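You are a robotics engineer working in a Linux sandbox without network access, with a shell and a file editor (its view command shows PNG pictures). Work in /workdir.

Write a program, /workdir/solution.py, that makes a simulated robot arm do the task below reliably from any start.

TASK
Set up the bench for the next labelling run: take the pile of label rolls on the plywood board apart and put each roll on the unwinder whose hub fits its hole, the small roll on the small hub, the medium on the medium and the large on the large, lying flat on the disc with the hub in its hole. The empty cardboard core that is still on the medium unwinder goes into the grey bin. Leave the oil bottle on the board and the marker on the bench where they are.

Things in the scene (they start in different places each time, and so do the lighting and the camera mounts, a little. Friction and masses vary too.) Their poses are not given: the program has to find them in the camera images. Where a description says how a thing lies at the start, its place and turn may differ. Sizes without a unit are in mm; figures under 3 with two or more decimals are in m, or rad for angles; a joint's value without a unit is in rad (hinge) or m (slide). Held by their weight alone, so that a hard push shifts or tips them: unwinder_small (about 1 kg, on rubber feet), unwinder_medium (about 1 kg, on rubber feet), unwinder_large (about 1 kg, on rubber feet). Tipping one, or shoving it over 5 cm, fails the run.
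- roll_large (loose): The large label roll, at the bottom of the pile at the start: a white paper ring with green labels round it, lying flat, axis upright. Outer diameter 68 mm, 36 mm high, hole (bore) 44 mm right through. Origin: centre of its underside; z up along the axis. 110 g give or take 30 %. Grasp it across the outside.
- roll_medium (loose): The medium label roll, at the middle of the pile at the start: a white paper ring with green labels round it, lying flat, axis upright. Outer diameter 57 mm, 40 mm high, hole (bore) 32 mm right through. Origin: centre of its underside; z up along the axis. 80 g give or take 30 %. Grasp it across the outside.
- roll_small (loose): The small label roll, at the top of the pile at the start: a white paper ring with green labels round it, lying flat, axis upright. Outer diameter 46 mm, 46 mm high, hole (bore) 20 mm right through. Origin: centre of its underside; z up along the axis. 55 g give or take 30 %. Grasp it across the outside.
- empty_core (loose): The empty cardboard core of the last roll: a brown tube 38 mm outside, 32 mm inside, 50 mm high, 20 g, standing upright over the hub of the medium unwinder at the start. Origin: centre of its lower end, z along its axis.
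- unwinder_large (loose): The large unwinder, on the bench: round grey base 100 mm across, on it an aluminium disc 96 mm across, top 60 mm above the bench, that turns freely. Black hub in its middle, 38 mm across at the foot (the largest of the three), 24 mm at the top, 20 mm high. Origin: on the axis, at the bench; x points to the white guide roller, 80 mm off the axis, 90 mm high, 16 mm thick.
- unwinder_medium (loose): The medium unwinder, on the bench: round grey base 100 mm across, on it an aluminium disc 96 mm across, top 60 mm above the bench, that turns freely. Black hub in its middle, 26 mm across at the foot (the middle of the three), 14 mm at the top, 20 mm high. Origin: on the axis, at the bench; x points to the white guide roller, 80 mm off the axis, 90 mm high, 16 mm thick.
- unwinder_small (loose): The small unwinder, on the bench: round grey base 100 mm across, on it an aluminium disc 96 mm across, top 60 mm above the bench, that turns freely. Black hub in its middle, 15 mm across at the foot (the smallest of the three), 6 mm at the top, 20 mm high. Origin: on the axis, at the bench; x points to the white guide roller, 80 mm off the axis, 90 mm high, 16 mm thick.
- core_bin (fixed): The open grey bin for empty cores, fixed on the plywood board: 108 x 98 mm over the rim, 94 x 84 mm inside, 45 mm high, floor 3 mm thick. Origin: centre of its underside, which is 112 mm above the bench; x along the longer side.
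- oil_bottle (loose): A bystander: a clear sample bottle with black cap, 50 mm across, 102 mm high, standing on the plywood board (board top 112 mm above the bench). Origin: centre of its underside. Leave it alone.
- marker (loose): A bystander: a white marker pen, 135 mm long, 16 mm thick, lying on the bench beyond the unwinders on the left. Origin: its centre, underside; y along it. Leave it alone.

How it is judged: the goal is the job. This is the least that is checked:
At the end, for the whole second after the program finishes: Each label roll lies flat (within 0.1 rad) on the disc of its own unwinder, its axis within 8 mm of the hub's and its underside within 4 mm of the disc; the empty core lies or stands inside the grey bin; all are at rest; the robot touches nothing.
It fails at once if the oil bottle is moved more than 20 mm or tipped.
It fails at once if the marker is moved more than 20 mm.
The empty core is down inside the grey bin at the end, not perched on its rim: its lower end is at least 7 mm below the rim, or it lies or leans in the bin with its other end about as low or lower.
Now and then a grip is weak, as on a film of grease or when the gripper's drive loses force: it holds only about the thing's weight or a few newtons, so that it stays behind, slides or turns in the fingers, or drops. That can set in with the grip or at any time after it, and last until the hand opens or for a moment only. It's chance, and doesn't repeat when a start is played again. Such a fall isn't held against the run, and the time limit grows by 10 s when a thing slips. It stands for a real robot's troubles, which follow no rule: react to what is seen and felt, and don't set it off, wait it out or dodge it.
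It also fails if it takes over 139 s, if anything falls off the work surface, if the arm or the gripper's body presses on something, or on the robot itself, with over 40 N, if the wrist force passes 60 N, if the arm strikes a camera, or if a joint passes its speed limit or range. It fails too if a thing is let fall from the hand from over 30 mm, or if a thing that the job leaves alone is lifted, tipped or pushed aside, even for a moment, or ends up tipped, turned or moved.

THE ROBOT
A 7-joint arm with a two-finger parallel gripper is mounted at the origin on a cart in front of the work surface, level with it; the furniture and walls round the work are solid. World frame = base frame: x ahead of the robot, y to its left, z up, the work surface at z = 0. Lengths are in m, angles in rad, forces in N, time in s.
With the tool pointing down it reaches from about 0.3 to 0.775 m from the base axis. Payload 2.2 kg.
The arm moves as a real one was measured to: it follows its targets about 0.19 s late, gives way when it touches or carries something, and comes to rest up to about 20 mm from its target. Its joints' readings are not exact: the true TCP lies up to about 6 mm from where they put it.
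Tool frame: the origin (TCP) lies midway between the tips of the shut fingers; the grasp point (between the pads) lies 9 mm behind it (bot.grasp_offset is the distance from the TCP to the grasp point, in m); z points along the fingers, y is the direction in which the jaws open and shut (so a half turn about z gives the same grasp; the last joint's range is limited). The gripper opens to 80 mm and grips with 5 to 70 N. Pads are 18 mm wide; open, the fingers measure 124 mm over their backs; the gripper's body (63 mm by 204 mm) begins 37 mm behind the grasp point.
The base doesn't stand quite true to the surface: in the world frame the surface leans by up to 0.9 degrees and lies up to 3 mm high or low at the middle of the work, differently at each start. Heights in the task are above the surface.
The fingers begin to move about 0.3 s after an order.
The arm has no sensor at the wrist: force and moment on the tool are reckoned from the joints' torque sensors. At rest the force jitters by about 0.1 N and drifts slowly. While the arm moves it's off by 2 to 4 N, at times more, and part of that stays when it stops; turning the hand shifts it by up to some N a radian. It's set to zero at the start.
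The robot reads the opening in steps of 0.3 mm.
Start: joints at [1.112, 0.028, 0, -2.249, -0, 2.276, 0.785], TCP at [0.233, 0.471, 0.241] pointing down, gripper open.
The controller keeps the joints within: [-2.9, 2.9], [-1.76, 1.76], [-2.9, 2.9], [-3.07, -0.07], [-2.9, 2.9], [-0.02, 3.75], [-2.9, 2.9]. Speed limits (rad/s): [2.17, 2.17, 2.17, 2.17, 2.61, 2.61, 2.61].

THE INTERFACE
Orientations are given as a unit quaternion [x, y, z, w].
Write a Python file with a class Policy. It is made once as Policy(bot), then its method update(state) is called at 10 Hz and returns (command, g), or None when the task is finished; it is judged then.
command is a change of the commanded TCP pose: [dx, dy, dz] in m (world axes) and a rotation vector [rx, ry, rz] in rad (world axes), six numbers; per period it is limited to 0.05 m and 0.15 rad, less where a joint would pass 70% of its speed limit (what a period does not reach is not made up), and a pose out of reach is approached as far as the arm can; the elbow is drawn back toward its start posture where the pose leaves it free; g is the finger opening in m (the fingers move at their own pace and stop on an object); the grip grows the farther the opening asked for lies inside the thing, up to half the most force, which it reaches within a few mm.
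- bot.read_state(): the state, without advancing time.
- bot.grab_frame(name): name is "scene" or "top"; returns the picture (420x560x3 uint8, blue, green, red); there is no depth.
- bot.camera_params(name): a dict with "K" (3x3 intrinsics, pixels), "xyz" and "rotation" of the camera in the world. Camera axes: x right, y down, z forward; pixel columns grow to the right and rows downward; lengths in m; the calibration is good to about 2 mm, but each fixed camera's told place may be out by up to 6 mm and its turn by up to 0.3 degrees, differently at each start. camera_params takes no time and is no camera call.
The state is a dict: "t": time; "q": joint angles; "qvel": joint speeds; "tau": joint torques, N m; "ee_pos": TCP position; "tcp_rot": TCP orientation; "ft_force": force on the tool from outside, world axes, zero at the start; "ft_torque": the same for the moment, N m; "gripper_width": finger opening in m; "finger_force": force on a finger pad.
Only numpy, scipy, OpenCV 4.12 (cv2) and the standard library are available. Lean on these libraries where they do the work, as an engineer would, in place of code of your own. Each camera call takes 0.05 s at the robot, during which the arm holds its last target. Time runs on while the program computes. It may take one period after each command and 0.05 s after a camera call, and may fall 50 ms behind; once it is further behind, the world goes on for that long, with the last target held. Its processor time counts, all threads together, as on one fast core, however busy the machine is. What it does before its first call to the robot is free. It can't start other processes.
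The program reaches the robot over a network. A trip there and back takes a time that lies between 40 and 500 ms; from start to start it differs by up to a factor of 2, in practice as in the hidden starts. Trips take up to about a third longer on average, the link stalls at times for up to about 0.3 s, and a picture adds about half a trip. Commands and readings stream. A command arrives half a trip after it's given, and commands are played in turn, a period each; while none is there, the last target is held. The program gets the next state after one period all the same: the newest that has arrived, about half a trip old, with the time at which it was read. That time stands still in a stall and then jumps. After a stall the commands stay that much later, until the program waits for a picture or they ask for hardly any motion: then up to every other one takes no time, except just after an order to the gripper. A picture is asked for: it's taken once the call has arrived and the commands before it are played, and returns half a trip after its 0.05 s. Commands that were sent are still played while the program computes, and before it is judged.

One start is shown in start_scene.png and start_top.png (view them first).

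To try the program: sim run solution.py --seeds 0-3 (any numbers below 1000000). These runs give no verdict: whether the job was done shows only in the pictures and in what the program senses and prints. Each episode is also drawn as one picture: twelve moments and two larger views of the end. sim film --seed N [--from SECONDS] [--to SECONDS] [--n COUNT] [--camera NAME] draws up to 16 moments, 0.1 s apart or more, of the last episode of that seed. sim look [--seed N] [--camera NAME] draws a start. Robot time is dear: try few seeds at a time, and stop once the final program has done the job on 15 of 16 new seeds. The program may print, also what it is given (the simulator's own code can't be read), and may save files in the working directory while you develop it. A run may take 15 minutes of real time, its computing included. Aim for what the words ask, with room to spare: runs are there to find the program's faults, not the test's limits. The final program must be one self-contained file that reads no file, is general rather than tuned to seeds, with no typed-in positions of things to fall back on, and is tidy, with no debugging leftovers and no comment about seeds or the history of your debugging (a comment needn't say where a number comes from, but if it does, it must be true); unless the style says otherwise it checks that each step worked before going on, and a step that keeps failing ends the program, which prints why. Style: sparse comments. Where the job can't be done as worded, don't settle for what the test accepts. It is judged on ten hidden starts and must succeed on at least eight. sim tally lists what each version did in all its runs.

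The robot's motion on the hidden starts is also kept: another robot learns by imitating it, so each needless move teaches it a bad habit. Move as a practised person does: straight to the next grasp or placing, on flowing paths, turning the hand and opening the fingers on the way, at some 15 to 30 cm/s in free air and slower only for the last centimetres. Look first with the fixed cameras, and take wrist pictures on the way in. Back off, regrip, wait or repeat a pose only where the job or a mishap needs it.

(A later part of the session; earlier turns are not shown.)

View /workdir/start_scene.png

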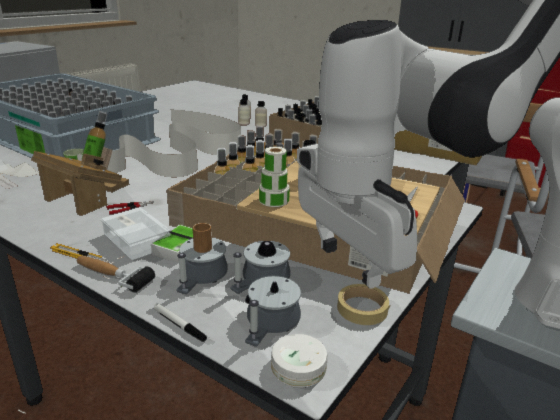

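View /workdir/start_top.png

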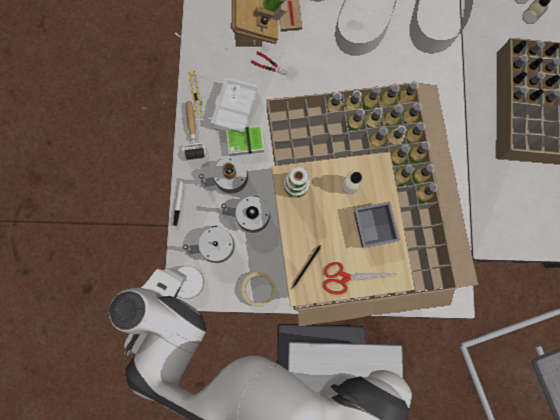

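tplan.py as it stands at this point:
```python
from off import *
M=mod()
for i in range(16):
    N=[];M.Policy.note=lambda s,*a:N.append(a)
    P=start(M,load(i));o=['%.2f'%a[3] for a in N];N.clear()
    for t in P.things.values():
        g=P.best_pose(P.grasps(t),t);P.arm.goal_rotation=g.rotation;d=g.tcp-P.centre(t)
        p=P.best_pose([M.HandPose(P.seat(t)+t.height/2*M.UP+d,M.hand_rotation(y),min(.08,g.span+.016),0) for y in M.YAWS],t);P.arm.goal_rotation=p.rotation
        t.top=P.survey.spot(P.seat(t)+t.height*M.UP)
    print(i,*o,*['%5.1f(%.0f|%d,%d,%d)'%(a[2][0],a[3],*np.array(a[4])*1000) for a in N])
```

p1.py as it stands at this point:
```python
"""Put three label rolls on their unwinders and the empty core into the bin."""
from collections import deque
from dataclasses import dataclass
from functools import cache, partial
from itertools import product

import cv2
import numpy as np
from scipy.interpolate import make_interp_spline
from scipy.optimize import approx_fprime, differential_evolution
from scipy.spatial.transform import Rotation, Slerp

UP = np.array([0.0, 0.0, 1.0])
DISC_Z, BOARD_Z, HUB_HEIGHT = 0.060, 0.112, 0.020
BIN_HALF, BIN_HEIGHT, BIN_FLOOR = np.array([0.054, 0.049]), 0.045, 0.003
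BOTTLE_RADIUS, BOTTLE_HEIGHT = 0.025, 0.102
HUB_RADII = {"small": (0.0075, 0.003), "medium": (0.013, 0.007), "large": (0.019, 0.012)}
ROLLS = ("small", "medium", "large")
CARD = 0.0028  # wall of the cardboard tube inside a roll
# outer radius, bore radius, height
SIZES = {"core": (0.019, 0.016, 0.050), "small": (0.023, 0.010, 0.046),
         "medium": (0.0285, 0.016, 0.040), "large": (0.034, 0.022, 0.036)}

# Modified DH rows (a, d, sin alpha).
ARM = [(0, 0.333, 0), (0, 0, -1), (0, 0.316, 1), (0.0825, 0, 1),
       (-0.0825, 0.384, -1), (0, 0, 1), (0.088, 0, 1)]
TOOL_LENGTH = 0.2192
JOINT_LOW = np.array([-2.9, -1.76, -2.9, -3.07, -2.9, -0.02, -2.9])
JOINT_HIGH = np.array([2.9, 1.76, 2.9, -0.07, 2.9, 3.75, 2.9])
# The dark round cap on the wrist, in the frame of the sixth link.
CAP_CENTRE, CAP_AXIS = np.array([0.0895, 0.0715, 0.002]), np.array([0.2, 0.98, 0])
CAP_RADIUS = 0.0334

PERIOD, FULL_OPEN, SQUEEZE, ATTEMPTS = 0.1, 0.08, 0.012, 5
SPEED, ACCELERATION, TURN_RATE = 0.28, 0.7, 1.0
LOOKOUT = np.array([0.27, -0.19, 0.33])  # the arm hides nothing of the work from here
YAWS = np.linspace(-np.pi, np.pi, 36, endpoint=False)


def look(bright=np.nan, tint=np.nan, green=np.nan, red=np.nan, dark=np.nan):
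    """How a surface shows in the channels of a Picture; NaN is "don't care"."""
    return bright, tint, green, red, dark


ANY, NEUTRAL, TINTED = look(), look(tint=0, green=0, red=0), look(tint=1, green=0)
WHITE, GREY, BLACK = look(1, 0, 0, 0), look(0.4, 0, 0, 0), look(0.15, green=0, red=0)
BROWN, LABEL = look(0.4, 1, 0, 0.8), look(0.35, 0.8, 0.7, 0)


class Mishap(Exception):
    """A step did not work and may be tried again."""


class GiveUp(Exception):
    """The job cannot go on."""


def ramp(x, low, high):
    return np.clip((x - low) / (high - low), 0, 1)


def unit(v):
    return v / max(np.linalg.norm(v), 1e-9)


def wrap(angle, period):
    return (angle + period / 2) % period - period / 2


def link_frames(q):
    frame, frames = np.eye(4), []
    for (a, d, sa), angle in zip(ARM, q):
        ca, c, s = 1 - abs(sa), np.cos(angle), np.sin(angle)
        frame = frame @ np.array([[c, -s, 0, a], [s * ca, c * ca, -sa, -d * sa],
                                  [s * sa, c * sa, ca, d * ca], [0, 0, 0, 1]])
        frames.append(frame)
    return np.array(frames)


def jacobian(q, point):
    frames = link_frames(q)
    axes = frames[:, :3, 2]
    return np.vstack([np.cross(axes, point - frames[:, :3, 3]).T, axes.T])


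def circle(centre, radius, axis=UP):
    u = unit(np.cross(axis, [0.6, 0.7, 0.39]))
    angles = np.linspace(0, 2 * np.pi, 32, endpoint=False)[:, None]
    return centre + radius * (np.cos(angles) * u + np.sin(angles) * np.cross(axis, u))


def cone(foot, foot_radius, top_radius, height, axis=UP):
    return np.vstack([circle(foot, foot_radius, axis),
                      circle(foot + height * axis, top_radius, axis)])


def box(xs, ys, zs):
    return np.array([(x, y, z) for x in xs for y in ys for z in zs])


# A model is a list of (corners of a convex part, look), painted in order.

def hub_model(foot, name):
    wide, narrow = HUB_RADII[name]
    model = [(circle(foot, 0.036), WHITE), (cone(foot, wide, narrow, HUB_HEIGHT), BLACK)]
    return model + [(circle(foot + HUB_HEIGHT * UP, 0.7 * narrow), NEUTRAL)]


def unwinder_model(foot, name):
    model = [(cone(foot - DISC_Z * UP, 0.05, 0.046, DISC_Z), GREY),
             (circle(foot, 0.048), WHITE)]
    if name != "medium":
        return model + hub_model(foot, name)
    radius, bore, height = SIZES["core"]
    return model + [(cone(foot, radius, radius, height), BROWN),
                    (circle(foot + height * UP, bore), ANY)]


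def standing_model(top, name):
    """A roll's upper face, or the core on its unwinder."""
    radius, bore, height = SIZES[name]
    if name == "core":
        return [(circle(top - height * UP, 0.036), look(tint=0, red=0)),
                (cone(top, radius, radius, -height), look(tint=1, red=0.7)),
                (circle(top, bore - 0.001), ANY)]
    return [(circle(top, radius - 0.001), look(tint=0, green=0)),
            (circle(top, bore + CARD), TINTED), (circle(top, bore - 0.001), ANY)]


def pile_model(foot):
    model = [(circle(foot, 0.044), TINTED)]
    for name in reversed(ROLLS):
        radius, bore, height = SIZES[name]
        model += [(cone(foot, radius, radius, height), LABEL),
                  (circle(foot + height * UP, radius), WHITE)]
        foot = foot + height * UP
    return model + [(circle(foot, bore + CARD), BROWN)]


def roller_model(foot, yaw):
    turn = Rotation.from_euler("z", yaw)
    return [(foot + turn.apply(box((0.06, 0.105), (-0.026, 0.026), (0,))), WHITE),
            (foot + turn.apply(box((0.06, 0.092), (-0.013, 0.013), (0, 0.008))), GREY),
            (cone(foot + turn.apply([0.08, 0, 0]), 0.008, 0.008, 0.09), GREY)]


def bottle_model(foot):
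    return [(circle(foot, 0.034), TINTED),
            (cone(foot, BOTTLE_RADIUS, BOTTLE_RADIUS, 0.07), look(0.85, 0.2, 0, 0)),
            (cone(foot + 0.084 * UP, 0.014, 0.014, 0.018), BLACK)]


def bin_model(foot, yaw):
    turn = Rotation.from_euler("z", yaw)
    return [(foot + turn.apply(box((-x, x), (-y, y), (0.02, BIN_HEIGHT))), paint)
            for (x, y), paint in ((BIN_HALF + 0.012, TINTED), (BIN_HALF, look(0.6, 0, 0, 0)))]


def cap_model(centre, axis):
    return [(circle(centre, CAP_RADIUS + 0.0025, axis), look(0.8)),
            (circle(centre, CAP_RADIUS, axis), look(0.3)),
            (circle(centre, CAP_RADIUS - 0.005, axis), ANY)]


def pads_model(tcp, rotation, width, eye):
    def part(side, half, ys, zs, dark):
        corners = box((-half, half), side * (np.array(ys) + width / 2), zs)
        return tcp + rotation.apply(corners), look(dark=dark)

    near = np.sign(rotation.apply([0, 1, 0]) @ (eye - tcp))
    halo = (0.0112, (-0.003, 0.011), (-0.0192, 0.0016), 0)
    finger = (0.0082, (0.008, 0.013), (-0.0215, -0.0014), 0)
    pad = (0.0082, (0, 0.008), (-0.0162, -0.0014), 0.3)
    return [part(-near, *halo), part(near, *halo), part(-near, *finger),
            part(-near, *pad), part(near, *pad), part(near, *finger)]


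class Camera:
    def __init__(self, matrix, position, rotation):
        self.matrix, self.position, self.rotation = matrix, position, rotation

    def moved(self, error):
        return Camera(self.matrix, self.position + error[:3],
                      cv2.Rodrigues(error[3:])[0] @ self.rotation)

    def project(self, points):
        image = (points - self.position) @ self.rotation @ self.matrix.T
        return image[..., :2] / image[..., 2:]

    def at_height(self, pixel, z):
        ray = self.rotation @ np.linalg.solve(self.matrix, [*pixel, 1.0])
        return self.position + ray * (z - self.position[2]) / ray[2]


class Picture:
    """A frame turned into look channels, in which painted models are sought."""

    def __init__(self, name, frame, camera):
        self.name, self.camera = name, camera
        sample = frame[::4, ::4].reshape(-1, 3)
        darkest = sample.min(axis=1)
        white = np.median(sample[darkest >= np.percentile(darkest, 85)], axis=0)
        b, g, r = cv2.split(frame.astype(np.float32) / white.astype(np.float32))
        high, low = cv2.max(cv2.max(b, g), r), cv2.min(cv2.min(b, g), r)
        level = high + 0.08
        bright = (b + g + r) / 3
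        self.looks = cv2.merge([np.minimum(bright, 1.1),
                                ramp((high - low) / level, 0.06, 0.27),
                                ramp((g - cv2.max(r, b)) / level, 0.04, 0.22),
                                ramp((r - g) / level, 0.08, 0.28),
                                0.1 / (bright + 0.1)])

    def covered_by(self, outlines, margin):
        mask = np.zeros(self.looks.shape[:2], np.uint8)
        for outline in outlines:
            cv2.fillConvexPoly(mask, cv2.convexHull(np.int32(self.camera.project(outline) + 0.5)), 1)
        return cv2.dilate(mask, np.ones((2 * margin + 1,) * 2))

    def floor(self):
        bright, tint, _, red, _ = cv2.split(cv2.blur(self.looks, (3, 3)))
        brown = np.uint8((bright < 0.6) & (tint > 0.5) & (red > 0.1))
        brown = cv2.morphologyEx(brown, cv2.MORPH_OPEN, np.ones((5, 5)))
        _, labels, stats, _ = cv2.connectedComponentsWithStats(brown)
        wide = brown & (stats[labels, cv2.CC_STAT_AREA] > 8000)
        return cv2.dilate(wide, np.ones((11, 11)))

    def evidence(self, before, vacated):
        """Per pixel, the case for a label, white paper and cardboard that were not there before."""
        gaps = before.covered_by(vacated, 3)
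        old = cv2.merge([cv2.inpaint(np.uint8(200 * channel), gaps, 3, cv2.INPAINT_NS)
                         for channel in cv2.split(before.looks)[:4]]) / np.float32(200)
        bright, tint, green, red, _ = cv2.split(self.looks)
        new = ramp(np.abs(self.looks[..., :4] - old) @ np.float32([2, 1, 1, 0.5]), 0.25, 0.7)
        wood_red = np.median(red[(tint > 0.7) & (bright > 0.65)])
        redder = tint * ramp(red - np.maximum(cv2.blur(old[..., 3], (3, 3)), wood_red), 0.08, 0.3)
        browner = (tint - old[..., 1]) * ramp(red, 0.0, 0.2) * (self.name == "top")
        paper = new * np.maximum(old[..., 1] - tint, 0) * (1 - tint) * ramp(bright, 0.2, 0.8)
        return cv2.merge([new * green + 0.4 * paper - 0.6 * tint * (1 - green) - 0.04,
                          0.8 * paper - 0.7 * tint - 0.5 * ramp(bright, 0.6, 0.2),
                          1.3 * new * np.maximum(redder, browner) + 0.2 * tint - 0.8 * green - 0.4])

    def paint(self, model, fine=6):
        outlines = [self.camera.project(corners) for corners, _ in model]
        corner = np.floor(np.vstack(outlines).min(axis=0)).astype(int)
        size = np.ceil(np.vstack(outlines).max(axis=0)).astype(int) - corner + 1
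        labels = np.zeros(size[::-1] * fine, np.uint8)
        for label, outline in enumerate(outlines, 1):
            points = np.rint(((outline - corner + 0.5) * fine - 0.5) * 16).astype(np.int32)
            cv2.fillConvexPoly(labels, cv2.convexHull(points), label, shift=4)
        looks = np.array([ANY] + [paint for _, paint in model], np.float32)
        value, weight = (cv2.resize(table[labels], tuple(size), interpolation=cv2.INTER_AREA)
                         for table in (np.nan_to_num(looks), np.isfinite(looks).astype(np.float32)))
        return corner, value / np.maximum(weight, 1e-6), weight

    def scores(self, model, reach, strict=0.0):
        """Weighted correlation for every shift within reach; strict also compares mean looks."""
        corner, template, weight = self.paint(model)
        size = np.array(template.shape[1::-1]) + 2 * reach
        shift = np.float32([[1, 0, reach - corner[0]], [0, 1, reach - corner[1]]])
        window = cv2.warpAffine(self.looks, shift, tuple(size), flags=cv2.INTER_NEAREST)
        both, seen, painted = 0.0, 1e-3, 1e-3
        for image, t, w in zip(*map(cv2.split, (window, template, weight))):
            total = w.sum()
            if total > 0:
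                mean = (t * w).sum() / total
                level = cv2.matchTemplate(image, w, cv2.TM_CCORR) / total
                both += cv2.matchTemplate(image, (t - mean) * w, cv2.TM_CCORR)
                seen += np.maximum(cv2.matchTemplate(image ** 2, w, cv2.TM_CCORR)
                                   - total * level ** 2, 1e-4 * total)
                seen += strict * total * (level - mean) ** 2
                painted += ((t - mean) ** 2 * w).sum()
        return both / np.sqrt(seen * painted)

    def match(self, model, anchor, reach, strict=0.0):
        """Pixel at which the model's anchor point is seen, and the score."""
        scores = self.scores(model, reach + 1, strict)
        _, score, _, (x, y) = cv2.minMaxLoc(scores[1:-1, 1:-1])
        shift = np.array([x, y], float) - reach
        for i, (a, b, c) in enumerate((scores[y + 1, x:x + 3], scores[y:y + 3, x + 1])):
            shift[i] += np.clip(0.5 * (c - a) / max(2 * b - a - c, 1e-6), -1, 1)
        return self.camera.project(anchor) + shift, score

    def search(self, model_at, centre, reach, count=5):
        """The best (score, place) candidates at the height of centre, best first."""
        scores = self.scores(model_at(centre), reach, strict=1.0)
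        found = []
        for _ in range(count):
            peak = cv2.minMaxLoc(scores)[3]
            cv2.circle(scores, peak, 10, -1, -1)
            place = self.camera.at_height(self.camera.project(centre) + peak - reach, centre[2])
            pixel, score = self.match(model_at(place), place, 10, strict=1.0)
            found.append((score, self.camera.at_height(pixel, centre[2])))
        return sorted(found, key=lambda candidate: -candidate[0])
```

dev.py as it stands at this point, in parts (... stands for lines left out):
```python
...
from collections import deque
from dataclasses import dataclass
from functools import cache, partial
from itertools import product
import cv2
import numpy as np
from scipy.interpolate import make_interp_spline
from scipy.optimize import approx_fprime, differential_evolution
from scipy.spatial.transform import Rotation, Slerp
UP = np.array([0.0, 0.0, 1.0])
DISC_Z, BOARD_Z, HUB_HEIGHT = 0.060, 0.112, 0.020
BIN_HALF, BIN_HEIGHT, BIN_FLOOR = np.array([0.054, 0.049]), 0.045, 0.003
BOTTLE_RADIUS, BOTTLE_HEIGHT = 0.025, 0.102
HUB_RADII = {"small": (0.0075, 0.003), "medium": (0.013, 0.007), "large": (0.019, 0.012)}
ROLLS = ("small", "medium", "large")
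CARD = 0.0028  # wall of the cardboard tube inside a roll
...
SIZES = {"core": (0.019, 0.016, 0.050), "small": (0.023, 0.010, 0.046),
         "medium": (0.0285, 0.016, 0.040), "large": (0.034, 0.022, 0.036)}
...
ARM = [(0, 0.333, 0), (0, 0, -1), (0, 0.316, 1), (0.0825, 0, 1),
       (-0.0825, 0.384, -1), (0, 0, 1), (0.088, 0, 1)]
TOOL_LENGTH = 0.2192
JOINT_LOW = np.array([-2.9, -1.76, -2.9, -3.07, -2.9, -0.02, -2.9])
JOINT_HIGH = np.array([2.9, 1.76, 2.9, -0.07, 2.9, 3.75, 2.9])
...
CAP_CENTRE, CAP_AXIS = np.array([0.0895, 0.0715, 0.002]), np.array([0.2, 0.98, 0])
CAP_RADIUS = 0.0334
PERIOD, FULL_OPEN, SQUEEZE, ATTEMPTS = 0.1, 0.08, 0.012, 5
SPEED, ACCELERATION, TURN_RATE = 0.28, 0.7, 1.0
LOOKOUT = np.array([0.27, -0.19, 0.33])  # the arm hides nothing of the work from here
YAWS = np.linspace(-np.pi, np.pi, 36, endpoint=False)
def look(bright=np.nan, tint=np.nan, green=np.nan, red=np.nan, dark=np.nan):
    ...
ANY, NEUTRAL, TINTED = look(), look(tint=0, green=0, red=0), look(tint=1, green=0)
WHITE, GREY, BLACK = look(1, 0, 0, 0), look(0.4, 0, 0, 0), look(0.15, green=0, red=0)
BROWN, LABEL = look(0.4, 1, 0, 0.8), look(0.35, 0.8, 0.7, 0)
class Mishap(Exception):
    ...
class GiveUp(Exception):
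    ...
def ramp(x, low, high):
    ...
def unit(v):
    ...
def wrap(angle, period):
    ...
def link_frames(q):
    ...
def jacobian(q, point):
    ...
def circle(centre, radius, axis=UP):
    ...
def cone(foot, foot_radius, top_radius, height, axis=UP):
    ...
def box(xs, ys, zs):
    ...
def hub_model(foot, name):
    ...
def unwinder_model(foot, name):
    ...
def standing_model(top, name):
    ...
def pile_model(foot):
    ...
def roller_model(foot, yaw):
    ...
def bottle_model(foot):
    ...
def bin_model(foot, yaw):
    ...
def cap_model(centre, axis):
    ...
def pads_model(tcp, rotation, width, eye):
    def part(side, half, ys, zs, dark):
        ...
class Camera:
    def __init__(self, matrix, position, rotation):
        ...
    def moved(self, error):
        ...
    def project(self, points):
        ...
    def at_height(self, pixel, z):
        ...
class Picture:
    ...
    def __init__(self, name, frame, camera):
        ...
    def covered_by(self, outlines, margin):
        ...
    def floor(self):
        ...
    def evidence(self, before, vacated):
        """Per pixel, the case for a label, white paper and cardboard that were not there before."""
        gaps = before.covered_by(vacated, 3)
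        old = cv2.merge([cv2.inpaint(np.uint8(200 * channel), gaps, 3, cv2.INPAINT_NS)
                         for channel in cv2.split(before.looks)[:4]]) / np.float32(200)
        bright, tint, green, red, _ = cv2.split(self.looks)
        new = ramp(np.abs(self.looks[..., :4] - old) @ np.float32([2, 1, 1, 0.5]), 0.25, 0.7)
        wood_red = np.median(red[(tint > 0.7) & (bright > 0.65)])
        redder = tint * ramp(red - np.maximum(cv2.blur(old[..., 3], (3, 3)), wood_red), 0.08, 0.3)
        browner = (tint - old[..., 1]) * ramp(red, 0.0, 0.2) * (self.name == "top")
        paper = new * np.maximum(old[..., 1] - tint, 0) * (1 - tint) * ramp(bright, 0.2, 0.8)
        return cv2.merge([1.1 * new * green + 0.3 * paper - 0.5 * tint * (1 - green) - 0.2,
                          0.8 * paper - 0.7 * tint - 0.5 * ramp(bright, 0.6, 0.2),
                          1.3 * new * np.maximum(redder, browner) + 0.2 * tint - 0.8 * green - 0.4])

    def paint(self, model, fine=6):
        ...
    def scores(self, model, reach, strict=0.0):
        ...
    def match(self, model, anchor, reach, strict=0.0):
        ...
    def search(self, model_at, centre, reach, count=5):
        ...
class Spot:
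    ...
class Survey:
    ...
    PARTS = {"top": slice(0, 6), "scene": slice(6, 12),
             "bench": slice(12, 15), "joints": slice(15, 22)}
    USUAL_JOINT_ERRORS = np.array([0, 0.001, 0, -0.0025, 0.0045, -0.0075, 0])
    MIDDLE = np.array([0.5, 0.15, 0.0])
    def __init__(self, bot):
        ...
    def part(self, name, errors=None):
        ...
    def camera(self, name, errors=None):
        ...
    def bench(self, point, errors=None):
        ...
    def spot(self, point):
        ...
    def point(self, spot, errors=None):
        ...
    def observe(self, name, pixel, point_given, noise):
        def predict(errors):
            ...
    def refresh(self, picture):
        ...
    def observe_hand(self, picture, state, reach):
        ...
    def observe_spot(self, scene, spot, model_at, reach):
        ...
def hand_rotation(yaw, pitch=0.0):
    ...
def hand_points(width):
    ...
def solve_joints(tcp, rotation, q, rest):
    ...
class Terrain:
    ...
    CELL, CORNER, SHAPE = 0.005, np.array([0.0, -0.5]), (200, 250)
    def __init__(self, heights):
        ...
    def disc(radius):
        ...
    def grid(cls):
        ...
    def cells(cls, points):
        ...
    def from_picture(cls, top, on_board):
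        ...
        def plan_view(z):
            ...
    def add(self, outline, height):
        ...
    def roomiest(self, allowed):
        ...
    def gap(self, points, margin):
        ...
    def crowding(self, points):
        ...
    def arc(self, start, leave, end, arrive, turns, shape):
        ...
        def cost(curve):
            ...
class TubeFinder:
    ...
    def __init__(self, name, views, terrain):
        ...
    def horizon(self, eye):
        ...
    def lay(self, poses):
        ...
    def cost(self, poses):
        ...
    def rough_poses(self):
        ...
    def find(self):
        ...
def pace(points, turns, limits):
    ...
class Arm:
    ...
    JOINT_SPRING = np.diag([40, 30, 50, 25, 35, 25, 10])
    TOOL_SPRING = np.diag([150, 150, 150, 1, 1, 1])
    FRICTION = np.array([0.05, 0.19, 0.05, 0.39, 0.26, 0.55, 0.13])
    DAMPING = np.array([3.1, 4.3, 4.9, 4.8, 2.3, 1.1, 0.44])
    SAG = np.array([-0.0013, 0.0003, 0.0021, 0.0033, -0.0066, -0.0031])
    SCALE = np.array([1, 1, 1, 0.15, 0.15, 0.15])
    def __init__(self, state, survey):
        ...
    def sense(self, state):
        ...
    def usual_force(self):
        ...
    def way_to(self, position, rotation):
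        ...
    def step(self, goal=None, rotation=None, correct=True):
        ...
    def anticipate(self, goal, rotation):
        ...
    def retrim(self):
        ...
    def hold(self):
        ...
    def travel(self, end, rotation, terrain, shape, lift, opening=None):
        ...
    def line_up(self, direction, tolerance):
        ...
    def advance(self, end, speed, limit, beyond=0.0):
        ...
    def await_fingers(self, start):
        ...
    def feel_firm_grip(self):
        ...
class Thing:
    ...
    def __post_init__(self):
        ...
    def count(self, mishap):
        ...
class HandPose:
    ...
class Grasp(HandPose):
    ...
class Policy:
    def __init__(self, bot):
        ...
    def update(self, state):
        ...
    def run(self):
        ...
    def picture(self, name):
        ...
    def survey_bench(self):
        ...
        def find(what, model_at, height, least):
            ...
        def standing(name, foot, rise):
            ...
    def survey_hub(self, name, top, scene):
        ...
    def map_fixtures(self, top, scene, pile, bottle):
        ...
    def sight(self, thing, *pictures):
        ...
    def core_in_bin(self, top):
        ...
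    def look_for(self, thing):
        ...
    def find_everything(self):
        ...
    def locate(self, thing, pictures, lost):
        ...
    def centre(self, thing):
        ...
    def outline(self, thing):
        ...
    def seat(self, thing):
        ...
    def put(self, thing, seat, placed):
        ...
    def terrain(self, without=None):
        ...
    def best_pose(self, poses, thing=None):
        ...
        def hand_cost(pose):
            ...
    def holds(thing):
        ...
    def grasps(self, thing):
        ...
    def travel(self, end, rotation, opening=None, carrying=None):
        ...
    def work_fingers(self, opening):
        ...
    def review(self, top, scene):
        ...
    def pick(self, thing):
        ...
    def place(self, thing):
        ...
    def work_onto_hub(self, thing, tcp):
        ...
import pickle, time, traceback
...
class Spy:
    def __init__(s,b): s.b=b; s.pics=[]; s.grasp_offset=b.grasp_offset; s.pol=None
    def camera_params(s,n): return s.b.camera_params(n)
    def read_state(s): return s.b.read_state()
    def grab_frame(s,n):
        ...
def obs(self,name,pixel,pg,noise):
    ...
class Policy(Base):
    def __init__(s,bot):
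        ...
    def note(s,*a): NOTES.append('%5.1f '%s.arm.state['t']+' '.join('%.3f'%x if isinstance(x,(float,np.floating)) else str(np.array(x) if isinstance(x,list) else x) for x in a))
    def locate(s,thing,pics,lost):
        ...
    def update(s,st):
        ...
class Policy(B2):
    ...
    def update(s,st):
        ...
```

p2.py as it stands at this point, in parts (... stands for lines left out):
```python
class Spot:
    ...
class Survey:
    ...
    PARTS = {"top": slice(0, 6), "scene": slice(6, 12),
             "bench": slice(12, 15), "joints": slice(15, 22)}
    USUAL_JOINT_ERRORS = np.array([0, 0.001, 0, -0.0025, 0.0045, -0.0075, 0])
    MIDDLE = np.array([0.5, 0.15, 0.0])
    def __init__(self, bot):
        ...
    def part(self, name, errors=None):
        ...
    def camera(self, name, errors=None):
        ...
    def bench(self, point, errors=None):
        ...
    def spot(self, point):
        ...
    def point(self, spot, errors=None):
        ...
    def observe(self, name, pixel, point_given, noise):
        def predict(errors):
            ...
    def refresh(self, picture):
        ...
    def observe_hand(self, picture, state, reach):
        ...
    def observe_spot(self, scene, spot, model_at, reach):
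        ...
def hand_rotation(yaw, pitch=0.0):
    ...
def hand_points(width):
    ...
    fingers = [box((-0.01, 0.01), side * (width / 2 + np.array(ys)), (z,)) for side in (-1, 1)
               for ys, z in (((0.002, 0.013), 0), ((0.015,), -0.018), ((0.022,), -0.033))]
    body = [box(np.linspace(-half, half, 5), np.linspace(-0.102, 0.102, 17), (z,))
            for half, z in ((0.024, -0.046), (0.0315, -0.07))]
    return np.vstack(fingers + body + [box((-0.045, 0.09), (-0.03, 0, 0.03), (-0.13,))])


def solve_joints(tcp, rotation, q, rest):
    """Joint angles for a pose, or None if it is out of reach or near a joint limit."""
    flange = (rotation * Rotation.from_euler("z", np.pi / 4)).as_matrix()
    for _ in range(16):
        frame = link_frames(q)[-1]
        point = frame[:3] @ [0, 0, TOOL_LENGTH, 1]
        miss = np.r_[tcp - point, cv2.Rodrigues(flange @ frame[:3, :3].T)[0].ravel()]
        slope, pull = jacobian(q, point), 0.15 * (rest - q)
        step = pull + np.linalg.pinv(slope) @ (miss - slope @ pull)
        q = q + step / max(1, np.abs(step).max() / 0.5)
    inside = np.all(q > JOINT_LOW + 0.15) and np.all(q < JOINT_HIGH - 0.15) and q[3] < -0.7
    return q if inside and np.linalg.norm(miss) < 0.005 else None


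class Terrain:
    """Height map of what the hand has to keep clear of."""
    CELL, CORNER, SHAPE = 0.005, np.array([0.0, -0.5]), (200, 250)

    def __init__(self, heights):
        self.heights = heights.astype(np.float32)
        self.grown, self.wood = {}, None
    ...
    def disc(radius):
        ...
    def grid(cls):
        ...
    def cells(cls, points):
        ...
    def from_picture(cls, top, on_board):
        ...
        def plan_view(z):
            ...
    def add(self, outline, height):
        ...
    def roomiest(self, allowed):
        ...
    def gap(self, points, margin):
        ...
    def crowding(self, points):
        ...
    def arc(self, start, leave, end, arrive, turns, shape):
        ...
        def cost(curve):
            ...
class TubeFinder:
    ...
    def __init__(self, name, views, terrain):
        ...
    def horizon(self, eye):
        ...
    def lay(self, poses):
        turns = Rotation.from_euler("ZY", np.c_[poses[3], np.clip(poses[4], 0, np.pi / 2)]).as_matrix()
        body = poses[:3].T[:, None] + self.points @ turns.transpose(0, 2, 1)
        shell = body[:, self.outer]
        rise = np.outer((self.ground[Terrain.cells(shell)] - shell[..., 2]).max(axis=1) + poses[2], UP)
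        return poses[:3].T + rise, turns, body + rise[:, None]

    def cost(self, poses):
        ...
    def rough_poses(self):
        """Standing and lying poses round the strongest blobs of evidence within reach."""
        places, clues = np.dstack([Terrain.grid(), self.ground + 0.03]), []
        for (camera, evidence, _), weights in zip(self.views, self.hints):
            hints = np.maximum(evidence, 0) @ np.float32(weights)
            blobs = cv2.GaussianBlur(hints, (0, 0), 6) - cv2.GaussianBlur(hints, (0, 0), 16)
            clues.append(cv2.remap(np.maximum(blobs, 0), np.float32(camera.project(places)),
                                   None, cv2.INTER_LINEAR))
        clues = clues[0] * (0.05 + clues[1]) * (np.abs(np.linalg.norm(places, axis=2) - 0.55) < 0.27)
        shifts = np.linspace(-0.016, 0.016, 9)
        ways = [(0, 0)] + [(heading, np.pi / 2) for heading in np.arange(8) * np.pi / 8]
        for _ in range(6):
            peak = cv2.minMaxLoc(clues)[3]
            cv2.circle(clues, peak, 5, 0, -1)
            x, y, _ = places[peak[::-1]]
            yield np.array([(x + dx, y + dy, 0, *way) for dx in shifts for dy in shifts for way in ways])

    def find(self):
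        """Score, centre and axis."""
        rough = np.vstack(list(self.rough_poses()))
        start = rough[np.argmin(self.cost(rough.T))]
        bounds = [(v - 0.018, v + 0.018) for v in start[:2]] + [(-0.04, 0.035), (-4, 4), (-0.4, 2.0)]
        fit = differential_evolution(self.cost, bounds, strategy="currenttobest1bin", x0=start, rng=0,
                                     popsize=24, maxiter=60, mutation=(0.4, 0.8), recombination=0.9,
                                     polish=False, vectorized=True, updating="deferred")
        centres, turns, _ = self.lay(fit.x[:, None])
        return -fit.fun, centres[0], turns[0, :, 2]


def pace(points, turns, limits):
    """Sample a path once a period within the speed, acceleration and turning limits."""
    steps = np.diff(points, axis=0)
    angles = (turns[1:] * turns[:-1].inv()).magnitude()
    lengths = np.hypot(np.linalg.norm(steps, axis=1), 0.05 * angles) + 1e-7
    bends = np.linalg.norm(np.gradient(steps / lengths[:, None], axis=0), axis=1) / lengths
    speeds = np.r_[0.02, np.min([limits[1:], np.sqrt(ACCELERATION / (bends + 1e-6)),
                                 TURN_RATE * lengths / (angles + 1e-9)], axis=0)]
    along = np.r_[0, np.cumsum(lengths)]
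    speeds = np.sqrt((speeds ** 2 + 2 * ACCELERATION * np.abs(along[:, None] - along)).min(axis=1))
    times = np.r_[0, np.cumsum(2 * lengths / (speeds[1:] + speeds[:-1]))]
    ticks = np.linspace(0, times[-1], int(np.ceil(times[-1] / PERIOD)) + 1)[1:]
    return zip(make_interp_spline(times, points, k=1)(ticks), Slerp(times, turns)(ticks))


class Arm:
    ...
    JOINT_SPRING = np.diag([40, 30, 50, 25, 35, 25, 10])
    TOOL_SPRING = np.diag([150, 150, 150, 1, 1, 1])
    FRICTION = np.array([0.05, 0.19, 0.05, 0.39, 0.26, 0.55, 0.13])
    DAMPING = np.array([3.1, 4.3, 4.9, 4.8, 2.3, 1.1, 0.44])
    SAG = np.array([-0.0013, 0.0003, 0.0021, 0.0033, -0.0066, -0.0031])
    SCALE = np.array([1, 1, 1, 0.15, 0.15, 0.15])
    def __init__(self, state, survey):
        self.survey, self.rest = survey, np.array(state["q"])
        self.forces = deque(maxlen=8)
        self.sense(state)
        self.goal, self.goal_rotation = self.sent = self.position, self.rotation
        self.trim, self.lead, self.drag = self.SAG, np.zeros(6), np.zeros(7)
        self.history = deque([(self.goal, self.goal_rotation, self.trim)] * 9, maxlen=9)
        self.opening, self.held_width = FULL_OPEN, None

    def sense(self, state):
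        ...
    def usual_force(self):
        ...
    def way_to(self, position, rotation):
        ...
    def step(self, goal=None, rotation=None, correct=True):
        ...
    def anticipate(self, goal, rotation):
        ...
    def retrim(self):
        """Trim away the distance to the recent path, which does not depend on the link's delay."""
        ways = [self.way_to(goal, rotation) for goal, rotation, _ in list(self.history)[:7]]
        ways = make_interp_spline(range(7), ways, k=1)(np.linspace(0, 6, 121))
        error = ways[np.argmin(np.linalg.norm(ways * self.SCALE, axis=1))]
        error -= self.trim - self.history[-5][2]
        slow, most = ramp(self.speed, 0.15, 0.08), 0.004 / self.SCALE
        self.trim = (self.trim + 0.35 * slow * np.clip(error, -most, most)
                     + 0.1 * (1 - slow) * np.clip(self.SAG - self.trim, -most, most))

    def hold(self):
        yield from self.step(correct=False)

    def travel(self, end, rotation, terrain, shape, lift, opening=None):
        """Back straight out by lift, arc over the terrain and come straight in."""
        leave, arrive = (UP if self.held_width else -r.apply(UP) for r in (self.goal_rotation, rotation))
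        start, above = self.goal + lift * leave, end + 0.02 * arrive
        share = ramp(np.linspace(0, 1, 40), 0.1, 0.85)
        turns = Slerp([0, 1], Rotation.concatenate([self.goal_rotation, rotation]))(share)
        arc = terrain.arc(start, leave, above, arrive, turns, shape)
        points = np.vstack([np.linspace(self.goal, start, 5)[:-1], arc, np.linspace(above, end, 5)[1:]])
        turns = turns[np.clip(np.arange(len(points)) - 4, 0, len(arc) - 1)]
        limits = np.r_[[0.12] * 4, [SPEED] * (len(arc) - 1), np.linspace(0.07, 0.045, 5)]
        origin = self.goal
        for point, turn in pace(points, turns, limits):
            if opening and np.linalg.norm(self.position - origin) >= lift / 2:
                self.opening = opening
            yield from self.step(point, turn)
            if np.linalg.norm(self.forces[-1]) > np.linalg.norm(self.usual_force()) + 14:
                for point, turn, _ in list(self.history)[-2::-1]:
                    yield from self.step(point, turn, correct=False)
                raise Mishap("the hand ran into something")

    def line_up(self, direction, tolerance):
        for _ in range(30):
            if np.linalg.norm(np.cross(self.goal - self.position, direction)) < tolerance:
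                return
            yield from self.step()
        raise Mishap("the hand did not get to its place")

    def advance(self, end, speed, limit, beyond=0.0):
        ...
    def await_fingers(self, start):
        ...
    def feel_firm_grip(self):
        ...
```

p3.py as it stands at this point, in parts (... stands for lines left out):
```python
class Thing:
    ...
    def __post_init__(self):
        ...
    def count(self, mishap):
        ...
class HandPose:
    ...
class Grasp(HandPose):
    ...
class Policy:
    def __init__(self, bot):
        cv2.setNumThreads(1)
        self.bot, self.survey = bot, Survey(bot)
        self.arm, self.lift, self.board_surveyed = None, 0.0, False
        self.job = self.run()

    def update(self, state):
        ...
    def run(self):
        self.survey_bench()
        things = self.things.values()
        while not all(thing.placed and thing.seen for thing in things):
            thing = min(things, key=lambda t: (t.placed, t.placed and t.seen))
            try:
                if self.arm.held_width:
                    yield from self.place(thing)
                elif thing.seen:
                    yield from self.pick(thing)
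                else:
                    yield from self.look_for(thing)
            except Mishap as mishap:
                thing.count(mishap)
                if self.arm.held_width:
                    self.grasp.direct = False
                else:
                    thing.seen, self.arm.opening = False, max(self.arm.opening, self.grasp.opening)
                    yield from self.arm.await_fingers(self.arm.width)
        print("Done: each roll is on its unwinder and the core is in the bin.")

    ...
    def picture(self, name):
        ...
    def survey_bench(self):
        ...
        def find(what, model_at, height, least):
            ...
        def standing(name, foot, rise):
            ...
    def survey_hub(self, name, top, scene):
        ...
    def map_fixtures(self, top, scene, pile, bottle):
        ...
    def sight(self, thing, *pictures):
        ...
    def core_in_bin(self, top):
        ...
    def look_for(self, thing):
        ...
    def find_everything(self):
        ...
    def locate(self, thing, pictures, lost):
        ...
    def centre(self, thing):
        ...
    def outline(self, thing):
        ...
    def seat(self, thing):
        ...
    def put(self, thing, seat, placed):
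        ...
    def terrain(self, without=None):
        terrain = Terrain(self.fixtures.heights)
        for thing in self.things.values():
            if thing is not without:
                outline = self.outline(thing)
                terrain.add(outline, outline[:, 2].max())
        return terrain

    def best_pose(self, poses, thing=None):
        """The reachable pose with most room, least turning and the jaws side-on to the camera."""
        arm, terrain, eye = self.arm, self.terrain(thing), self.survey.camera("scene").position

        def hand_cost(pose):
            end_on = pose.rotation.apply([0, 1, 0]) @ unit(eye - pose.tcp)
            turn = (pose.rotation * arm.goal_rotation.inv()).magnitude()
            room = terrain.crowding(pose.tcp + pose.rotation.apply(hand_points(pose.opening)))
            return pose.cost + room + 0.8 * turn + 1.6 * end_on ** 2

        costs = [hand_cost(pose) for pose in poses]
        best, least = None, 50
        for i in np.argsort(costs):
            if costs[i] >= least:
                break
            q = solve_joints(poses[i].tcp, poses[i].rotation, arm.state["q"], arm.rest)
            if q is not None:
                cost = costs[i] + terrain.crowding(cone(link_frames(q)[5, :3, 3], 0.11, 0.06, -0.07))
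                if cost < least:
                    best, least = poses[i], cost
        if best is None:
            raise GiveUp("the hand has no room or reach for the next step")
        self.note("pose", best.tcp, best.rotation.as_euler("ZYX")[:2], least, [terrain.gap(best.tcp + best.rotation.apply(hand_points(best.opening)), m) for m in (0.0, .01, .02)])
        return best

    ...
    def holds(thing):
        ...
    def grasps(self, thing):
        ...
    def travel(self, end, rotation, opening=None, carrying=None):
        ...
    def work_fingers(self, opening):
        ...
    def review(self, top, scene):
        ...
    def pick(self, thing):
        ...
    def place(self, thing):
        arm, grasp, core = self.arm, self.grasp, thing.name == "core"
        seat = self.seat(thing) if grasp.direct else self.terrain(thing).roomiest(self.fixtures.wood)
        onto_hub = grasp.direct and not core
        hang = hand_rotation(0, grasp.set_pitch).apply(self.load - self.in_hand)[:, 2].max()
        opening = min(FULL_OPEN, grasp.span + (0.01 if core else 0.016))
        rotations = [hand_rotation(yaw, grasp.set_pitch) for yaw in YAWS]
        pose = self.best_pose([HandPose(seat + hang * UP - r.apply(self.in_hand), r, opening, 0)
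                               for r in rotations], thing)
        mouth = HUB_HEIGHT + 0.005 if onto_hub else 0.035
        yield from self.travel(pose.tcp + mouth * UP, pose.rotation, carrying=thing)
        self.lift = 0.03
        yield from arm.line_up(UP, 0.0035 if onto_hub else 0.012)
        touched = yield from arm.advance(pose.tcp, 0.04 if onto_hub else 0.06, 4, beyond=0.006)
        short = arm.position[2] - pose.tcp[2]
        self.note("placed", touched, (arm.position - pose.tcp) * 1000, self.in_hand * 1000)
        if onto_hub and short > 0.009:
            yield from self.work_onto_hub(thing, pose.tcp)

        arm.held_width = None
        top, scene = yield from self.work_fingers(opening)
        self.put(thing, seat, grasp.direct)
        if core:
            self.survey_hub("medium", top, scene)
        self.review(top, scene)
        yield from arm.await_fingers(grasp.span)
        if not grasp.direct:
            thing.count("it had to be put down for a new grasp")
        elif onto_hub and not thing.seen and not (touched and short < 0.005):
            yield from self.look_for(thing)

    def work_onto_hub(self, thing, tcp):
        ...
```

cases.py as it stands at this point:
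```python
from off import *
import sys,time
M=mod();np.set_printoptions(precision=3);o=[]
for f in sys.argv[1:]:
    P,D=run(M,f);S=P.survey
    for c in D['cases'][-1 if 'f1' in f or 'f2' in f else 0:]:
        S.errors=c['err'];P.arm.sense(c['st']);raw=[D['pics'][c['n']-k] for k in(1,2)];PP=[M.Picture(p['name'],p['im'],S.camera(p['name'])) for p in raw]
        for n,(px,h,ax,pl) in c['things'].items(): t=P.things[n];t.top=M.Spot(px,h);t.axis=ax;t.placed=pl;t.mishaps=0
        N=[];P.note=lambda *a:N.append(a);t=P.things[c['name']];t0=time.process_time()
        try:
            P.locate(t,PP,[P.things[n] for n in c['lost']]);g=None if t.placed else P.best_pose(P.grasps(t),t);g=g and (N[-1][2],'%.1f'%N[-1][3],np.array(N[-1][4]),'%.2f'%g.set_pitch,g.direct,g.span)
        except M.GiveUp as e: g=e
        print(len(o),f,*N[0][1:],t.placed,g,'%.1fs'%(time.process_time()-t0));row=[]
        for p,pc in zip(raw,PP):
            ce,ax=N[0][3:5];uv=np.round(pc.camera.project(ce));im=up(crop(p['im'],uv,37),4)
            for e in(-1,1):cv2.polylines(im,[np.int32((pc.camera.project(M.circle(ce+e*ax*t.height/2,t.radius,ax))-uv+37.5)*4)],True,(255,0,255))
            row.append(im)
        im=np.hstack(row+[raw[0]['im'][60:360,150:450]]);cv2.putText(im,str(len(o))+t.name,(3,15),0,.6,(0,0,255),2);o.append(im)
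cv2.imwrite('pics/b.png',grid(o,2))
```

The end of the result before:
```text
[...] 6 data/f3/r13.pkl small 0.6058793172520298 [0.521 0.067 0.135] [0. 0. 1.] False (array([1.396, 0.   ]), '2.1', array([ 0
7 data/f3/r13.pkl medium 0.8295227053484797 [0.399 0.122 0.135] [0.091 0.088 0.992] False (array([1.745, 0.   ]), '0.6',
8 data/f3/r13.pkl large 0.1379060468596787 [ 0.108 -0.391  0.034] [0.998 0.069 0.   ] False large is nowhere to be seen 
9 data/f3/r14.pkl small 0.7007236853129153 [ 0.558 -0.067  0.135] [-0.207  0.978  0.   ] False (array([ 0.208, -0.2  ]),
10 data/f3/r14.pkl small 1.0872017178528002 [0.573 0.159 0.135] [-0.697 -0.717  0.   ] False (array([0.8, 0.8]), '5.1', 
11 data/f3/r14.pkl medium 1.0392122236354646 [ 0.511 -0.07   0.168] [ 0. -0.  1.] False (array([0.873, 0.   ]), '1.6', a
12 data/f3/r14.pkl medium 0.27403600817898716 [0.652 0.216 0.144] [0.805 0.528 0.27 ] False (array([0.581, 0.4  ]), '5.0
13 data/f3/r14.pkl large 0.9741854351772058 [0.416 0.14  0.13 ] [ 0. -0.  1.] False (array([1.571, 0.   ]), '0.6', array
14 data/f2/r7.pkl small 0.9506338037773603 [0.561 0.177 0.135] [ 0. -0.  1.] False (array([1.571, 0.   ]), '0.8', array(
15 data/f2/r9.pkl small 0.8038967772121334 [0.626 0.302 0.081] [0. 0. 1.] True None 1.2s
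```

```bash
cd /workdir; python3 - <<'E'
s=open('p1.py').read()
s=s.replace("[new * green + 0.4 * paper - 0.6 * tint * (1 - green) - 0.04,","[1.1 * new * green + 0.3 * paper - 0.5 * tint * (1 - green) - 0.2,").replace("TURN_RATE","JOINT_RATE")
open('p1.py','w').write(s)
s=open('p2.py').read()
s=s.replace("(-0.04, 0.035)","(-0.025, 0.035)")
s=s.replace('''        clues = clues[0] * (0.05 + clues[1]) * (np.abs(np.linalg.norm(places, axis=2) - 0.55) < 0.27)
''','''        in_reach = (places[..., 0] > 0.22) & (np.linalg.norm(places, axis=2) < 0.82)
        clues = clues[0] * (0.05 + clues[1]) * in_reach
''')
s=s.replace('''        rise = np.outer((self.ground[Terrain.cells(shell)] - shell[..., 2]).max(axis=1) + poses[2], UP)
''','''        ground = self.ground[Terrain.cells(shell)]
        ground *= ground < np.percentile(ground, 75, axis=1, keepdims=True) + 0.055  # walls bear nothing
        rise = np.outer((ground - shell[..., 2]).max(axis=1) + poses[2], UP)
''')
a=s.index("def solve_joints");b=s.index("class Terrain")
s=s[:a]+'''def joint_path(q, points, turns, rest):
    """Joint angles along closely spaced tool poses, and by how much the last pose is missed."""
    path = []
    for tcp, flange in zip(points, (turns * Rotation.from_euler("z", np.pi / 4)).as_matrix()):
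        frame = link_frames(q)[-1]
        point = frame[:3] @ [0, 0, TOOL_LENGTH, 1]
        miss = np.r_[tcp - point, cv2.Rodrigues(flange @ frame[:3, :3].T)[0].ravel()]
        slope, pull = jacobian(q, point), (rest - q) / len(points)
        step = pull + np.linalg.pinv(slope) @ (miss - slope @ pull)
        q = q + step / max(1, np.abs(step).max() / 0.6)
        path.append(q)
    return np.array(path), np.linalg.norm(miss)


def turning(first, last, shares):
    return Slerp([0, 1], Rotation.concatenate([first, last]))(shares)


'''+s[b:]
s=s.replace("def pace(points, turns, limits)","def pace(points, turns, joints, limits)").replace("acceleration and turning limits","acceleration and joint rate limits")
s=s.replace("    bends = ","    angles = np.maximum(angles, np.minimum(np.abs(np.diff(joints, axis=0)).max(axis=1), 60 * lengths))\n    bends = ").replace("TURN_RATE","JOINT_RATE")
s=s.replace('''        share = ramp(np.linspace(0, 1, 40), 0.1, 0.85)
        turns = Slerp([0, 1], Rotation.concatenate([self.goal_rotation, rotation]))(share)
''','''        turns = turning(self.goal_rotation, rotation, ramp(np.linspace(0, 1, 40), 0.1, 0.85))
''')
s=s.replace('''        origin = self.goal
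        for point, turn in pace(points, turns, limits):''','''        origin, joints = self.goal, joint_path(self.state["q"], points, turns, self.state["q"])[0]
        for point, turn in pace(points, turns, joints, limits):''')
s=s.replace('''            if np.linalg.norm(self.forces[-1]) > np.linalg.norm(self.usual_force()) + 14:
                for point, turn, _ in list(self.history)[-2::-1]:
                    yield from self.step(point, turn, correct=False)
                raise Mishap("the hand ran into something")
''','''            yield from self.guard()

    def guard(self):
        if np.linalg.norm(self.forces[-1]) > np.linalg.norm(self.usual_force()) + 12:
            for point, turn, self.trim in list(self.history)[-2::-1]:
                yield from self.step(point, turn, correct=False)
            raise Mishap("the hand ran into something")
''').replace('''            yield from self.step()
''','''            yield from self.step()
            yield from self.guard()
''')
a=s.index("        slow, most = ramp(");b=s.index("    def hold(")
s=s[:a]+'''        slow, most = ramp(self.speed, 0.15, 0.08), 0.004 / self.SCALE
        error -= (1 - slow) * np.clip(error, -3 * most, 3 * most)
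        self.trim = self.trim + 0.35 * np.clip(error, -most, most)
        # Small trims fade on the way to the next place; large ones are lost commands and stay.
        self.base = np.clip(self.base, self.trim - 1.5 * most, self.trim + 1.5 * most)
        self.trim += 0.1 * (1 - slow) * (self.base - self.trim)

'''+s[b:]
s=s.replace("self.trim, self.lead, self.drag = self.SAG, np.zeros(6), np.zeros(7)","self.base, self.trim, self.lead, self.drag = self.SAG, self.SAG, np.zeros(6), np.zeros(7)")
s=s.replace("* 9, maxlen=9)","* 12, maxlen=12)").replace("list(self.history)[:7]]","list(self.history)[:10]]").replace("range(7), ways, k=1)(np.linspace(0, 6, 121))","range(10), ways, k=1)(np.linspace(0, 9, 181))").replace("[-2::-1]","[-2:2:-1]")
open('p2.py','w').write(s)
s=open('p3.py').read()
a=s.index("        best, least = None, 50");b=s.index("        self.note(\"pose\"")
s=s[:a]+'''        best, least, shares = None, worst, np.minimum(np.arange(1, 15) / 12, 1)
        for i in np.argsort(costs):
            if costs[i] >= least:
                break
            joints, miss = joint_path(arm.state["q"], arm.goal + np.outer(shares, poses[i].tcp - arm.goal),
                                      turning(arm.goal_rotation, poses[i].rotation, shares), arm.rest)
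            spare = np.minimum(joints - JOINT_LOW, JOINT_HIGH - joints)[3:]
            if miss < 0.005 and np.all(spare > JOINT_SPARE):
                wrist = cone(link_frames(joints[-1])[5, :3, 3], 0.11, 0.06, -0.07)
                cost = costs[i] + terrain.crowding(wrist)
                if cost < least:
                    best, least = poses[i], cost
        if best is None:
            raise Mishap("the hand has no room there")
'''+s[b:]
s=s.replace("poses, thing=None):","poses, thing=None, worst=50):").replace("for r in rotations], thing)","for r in rotations], thing, 12 if onto_hub and grasp.set_pitch else 50)")
s=s.replace("self.arm.opening = False, max(self.arm.opening, self.grasp.opening)","self.arm.opening = False, self.grasp.opening if self.grasp else FULL_OPEN").replace("self.arm, self.lift, self.board_surveyed = None, 0.0, False","self.arm = self.grasp = None\n        self.lift, self.board_surveyed = 0.0, False")
open('p3.py','w').write(s)
s=open('p1.py').read().replace("# The dark round cap","JOINT_SPARE = np.array([0.2, 0.2, 0.2, 0.12, 0.3, 0.15, 0.35])\n# The dark round cap").replace("2.9, -0.07, 2.9, 3.75, 2.9])","2.9, -0.6, 2.9, 3.75, 2.9])  # the elbow is kept bent");open('p1.py','w').write(s)
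s=open('cases.py').read().replace("except M.GiveUp","except (M.GiveUp,M.Mishap)");open('cases.py','w').write(s)
E
python3 cases.py data/f3/* data/f2/* data/f1/* | cut -c1-200; python3 tplan.py
```

```text
0 data/f3/r11.pkl small 0.9601400364059332 [ 0.42  -0.075  0.203] [0. 0. 1.] False (array([1.745, 0.   ]), '0.6', array([0.054, 0.014, 0.014]), '0.00', True, 0.046) 1.4s
1 data/f3/r11.pkl medium 0.7195291259001162 [ 0.44  -0.01   0.139] [0.958 0.288 0.   ] False (array([-2.849, -0.8  ]), '11.6', array([ 0.005, -0.006, -0.018]), '0.77', np.True_, 0.057) 1.3s
2 data/f3/r12.pkl small 0.6138064281674529 [0.646 0.232 0.023] [0.564 0.826 0.   ] False the hand has no room there 1.6s
3 data/f3/r12.pkl small 0.6147506230074619 [0.645 0.232 0.023] [0.566 0.825 0.   ] False the hand has no room there 1.5s
4 data/f3/r12.pkl small 0.6007686062340464 [0.646 0.232 0.023] [0.564 0.825 0.   ] False the hand has no room there 1.4s
5 data/f3/r12.pkl small 0.6066246379342878 [0.645 0.232 0.023] [0.563 0.826 0.   ] False the hand has no room there 1.4s
6 data/f3/r13.pkl small 0.467654069704197 [0.521 0.067 0.135] [0. 0. 1.] False (array([1.396, 0.   ]), '2.1', array([ 0.021,  0.021, -0.024]), '0.00', True, 0.046) 1.3s
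7 data/f3/r13.pkl medium 0.7369089257159573 [0.399 0.121 0.135] [0.096 0.091 0.991] False (array([1.745, 0.   ]), '0.6', array([0.02, 0.02, 0.02]), '0.00', True, 0.057) 1.2s
8 data/f3/r13.pkl large 0.812842148854751 [0.445 0.125 0.131] [ 0. -0.  1.] False (array([-0.349,  0.   ]), '1.8', array([0.015, 0.015, 0.015]), '0.00', True, 0.068) 1.1s
9 data/f3/r14.pkl small 0.5500640556109404 [ 0.558 -0.067  0.135] [-0.205  0.979  0.   ] False (array([ 0.207, -0.2  ]), '22.5', array([ 0.017, -0.005, -0.026]), '0.00', False, 0.046) 1.5s
10 data/f3/r14.pkl small 0.8050150315670896 [0.573 0.159 0.135] [-0.7   -0.714  0.   ] False (array([0.795, 0.8  ]), '5.1', array([0.013, 0.013, 0.013]), '-0.77', np.True_, 0.046) 1.4s
11 data/f3/r14.pkl medium 0.9229408189855166 [ 0.511 -0.07   0.168] [0. 0. 1.] False (array([0.873, 0.   ]), '1.6', array([0.053, 0.008, 0.008]), '0.00', True, 0.057) 1.1s
12 data/f3/r14.pkl medium 0.3543009237474228 [0.677 0.205 0.118] [0.507 0.102 0.856] False (array([0.198, 0.   ]), '8.0', array([-0., -0., -0.]), '-0.54', np.True_, 0.057) 1.3s
13 data/f3/r14.pkl large 0.8820957349238027 [0.416 0.14  0.13 ] [ 0. -0.  1.] False (array([1.745, 0.   ]), '0.6', array([0.014, 0.014, 0.014]), '0.00', True, 0.068) 1.2s
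14 data/f2/r10.pkl core 1.429192289048378 [0.536 0.32  0.019] [-0.117  0.993  0.   ] False the hand has no room there 1.3s
15 data/f2/r7.pkl small 0.8372423003341831 [0.561 0.177 0.135] [ 0. -0.  1.] False (array([1.571, 0.   ]), '0.8', array([0.021, 0.021, 0.021]), '0.00', True, 0.046) 1.2s
16 data/f2/r8.pkl core 1.5086784936319382 [0.475 0.287 0.019] [0.337 0.942 0.   ] False (array([1.227, 0.   ]), '35.9', array([-0.016, -0.042, -0.042]), '0.00', True, 0.038) 1.6s
17 data/f2/r9.pkl small 0.6718945703821084 [0.625 0.302 0.081] [ 0. -0.  1.] True None 1.2s
18 data/f1/r10.pkl core 1.4405925299327578 [0.531 0.307 0.02 ] [0.546 0.838 0.   ] False (array([2.565, 0.2  ]), '49.3', array([-0.039, -0.039, -0.059]), '0.00', True, 0.05) 1.6s
19 data/f1/r7.pkl small 0.8432973841302096 [0.559 0.175 0.135] [ 0. -0.  1.] False (array([1.571, 0.   ]), '0.8', array([0.021, 0.021, 0.021]), '0.00', True, 0.046) 1.3s
20 data/f1/r8.pkl core 0.46907650622077607 [0.438 0.278 0.028] [0. 0. 1.] False (array([1.92, 0.  ]), '7.4', array([ 0.014, -0.032, -0.032]), '0.00', True, 0.038) 1.3s
21 data/f1/r9.pkl core 1.439658158329123 [0.386 0.074 0.137] [ 0. -0.  1.] False (array([1.047, 0.   ]), '1.1', array([0.025, 0.025, 0.025]), '0.00', True, 0.038) 1.2s
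0 0.86 0.89   2.1(1|26,26,26)   1.9(4|28,-16,-16)   1.9(0|37,21,21)   1.9(0|22,22,22)   2.3(1|53,8,8)   2.3(0|18,18,18)   0.7(4|14,14,-12)   1.7(1|15,15,15)
1 0.89 0.91   1.6(1|26,26,26)   2.3(4|17,-15,-15)   2.3(0|61,21,21)   2.3(0|23,23,23)   2.3(0|53,16,16)   2.1(0|17,11,11)   2.1(0|14,14,14)   2.1(0|16,16,14)
2 0.82 0.87   1.6(1|24,24,24)   2.1(5|28,-16,-16)   1.9(0|37,21,21)   1.9(0|20,20,20)   1.4(1|52,16,16)   1.9(1|16,16,16)   1.4(1|14,14,14)   1.7(1|14,14,14)
3 0.74 0.92   1.9(1|25,25,5)   2.1(5|15,-17,-17)   2.1(0|61,21,21)   2.1(0|20,20,20)   2.1(0|52,16,16)   2.1(0|17,17,11)   2.1(0|14,14,14)   1.7(0|12,12,12)
4 0.84 0.94   1.6(1|27,27,27)   1.6(4|16,-16,-16)   1.7(0|67,21,21)   1.7(0|24,24,24)   1.7(0|53,16,16)   1.9(0|18,15,15)   1.9(0|15,15,15)   1.9(0|14,14,14)
5 0.78 0.86   1.6(1|26,26,26)   2.3(4|28,-16,-16)   2.3(0|67,21,21)   2.3(0|22,22,22)   2.3(0|53,16,16)   2.3(0|18,18,18)   2.3(0|14,14,14)   2.4(1|9,9,9)
6 0.79 0.95   1.6(1|27,27,27)   1.6(4|16,-16,-16)   1.7(0|67,21,21)   1.9(0|22,22,22)   1.9(0|53,16,16)   1.9(0|18,18,18)   1.9(0|15,15,15)   1.9(0|16,16,16)
7 0.72 0.84   1.6(1|27,27,27)   1.7(4|16,-16,-16)   1.7(0|67,21,21)   2.1(0|23,23,23)   2.1(0|53,16,16)   2.1(0|19,19,19)   2.1(0|15,15,15)   2.1(0|15,15,15)
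8 0.83 0.93   1.6(1|26,26,26)   0.9(3|28,1,-16)   1.7(1|67,21,21)   1.9(0|22,22,22)   1.9(0|53,16,16)   1.9(0|18,18,18)   1.9(0|14,14,14)   1.7(1|15,15,15)
9 0.86 0.92   2.1(1|24,24,24)   2.4(6|22,-23,-47)   2.4(0|67,21,21)   2.4(0|13,13,13)   2.4(0|52,16,16)   2.4(0|16,16,16)   2.1(0|13,13,13)   2.1(0|14,14,14)
10 0.74 0.96   1.9(1|27,27,7)   1.4(5|17,-15,-15)   1.7(0|61,21,21)   1.9(0|23,23,23)   1.9(0|53,16,16)   1.9(0|19,19,19)   1.7(1|15,15,15)   1.7(1|16,16,-3)
11 0.85 0.93   1.9(1|24,24,4)   2.1(4|15,-17,-17)   2.1(0|61,21,21)   2.1(0|19,19,19)   2.1(0|52,16,16)   2.1(0|15,15,9)   2.1(0|13,13,13)   2.4(0|12,12,12)
12 0.74 0.88   1.6(1|27,27,27)   2.1(4|16,-16,-16)   2.1(0|67,21,21)   2.1(0|24,24,24)   2.1(0|53,16,16)   2.1(0|18,18,15)   2.3(1|15,15,15)   2.3(0|15,15,15)
13 0.67 0.97   1.7(1|26,26,26)   2.1(4|16,-16,-16)   2.1(0|67,21,21)   2.1(0|21,21,21)   2.1(0|53,16,16)   2.1(0|18,18,18)   2.1(0|14,14,14)   1.9(0|15,15,15)
14 0.79 0.93   1.9(1|25,25,5)   2.1(4|16,-16,-16)   2.1(0|37,21,21)   2.1(0|14,14,14)   2.6(1|53,16,8)   2.4(0|16,16,10)   2.6(2|14,14,-30)   1.7(1|13,13,13)
15 0.66 0.93   2.1(1|25,25,5)   2.1(4|16,-16,-16)   2.1(0|67,21,21)   2.1(0|21,21,21)   2.1(0|52,16,16)   2.1(0|17,17,17)   2.1(0|14,14,14)   2.1(1|14,14,-5)
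```

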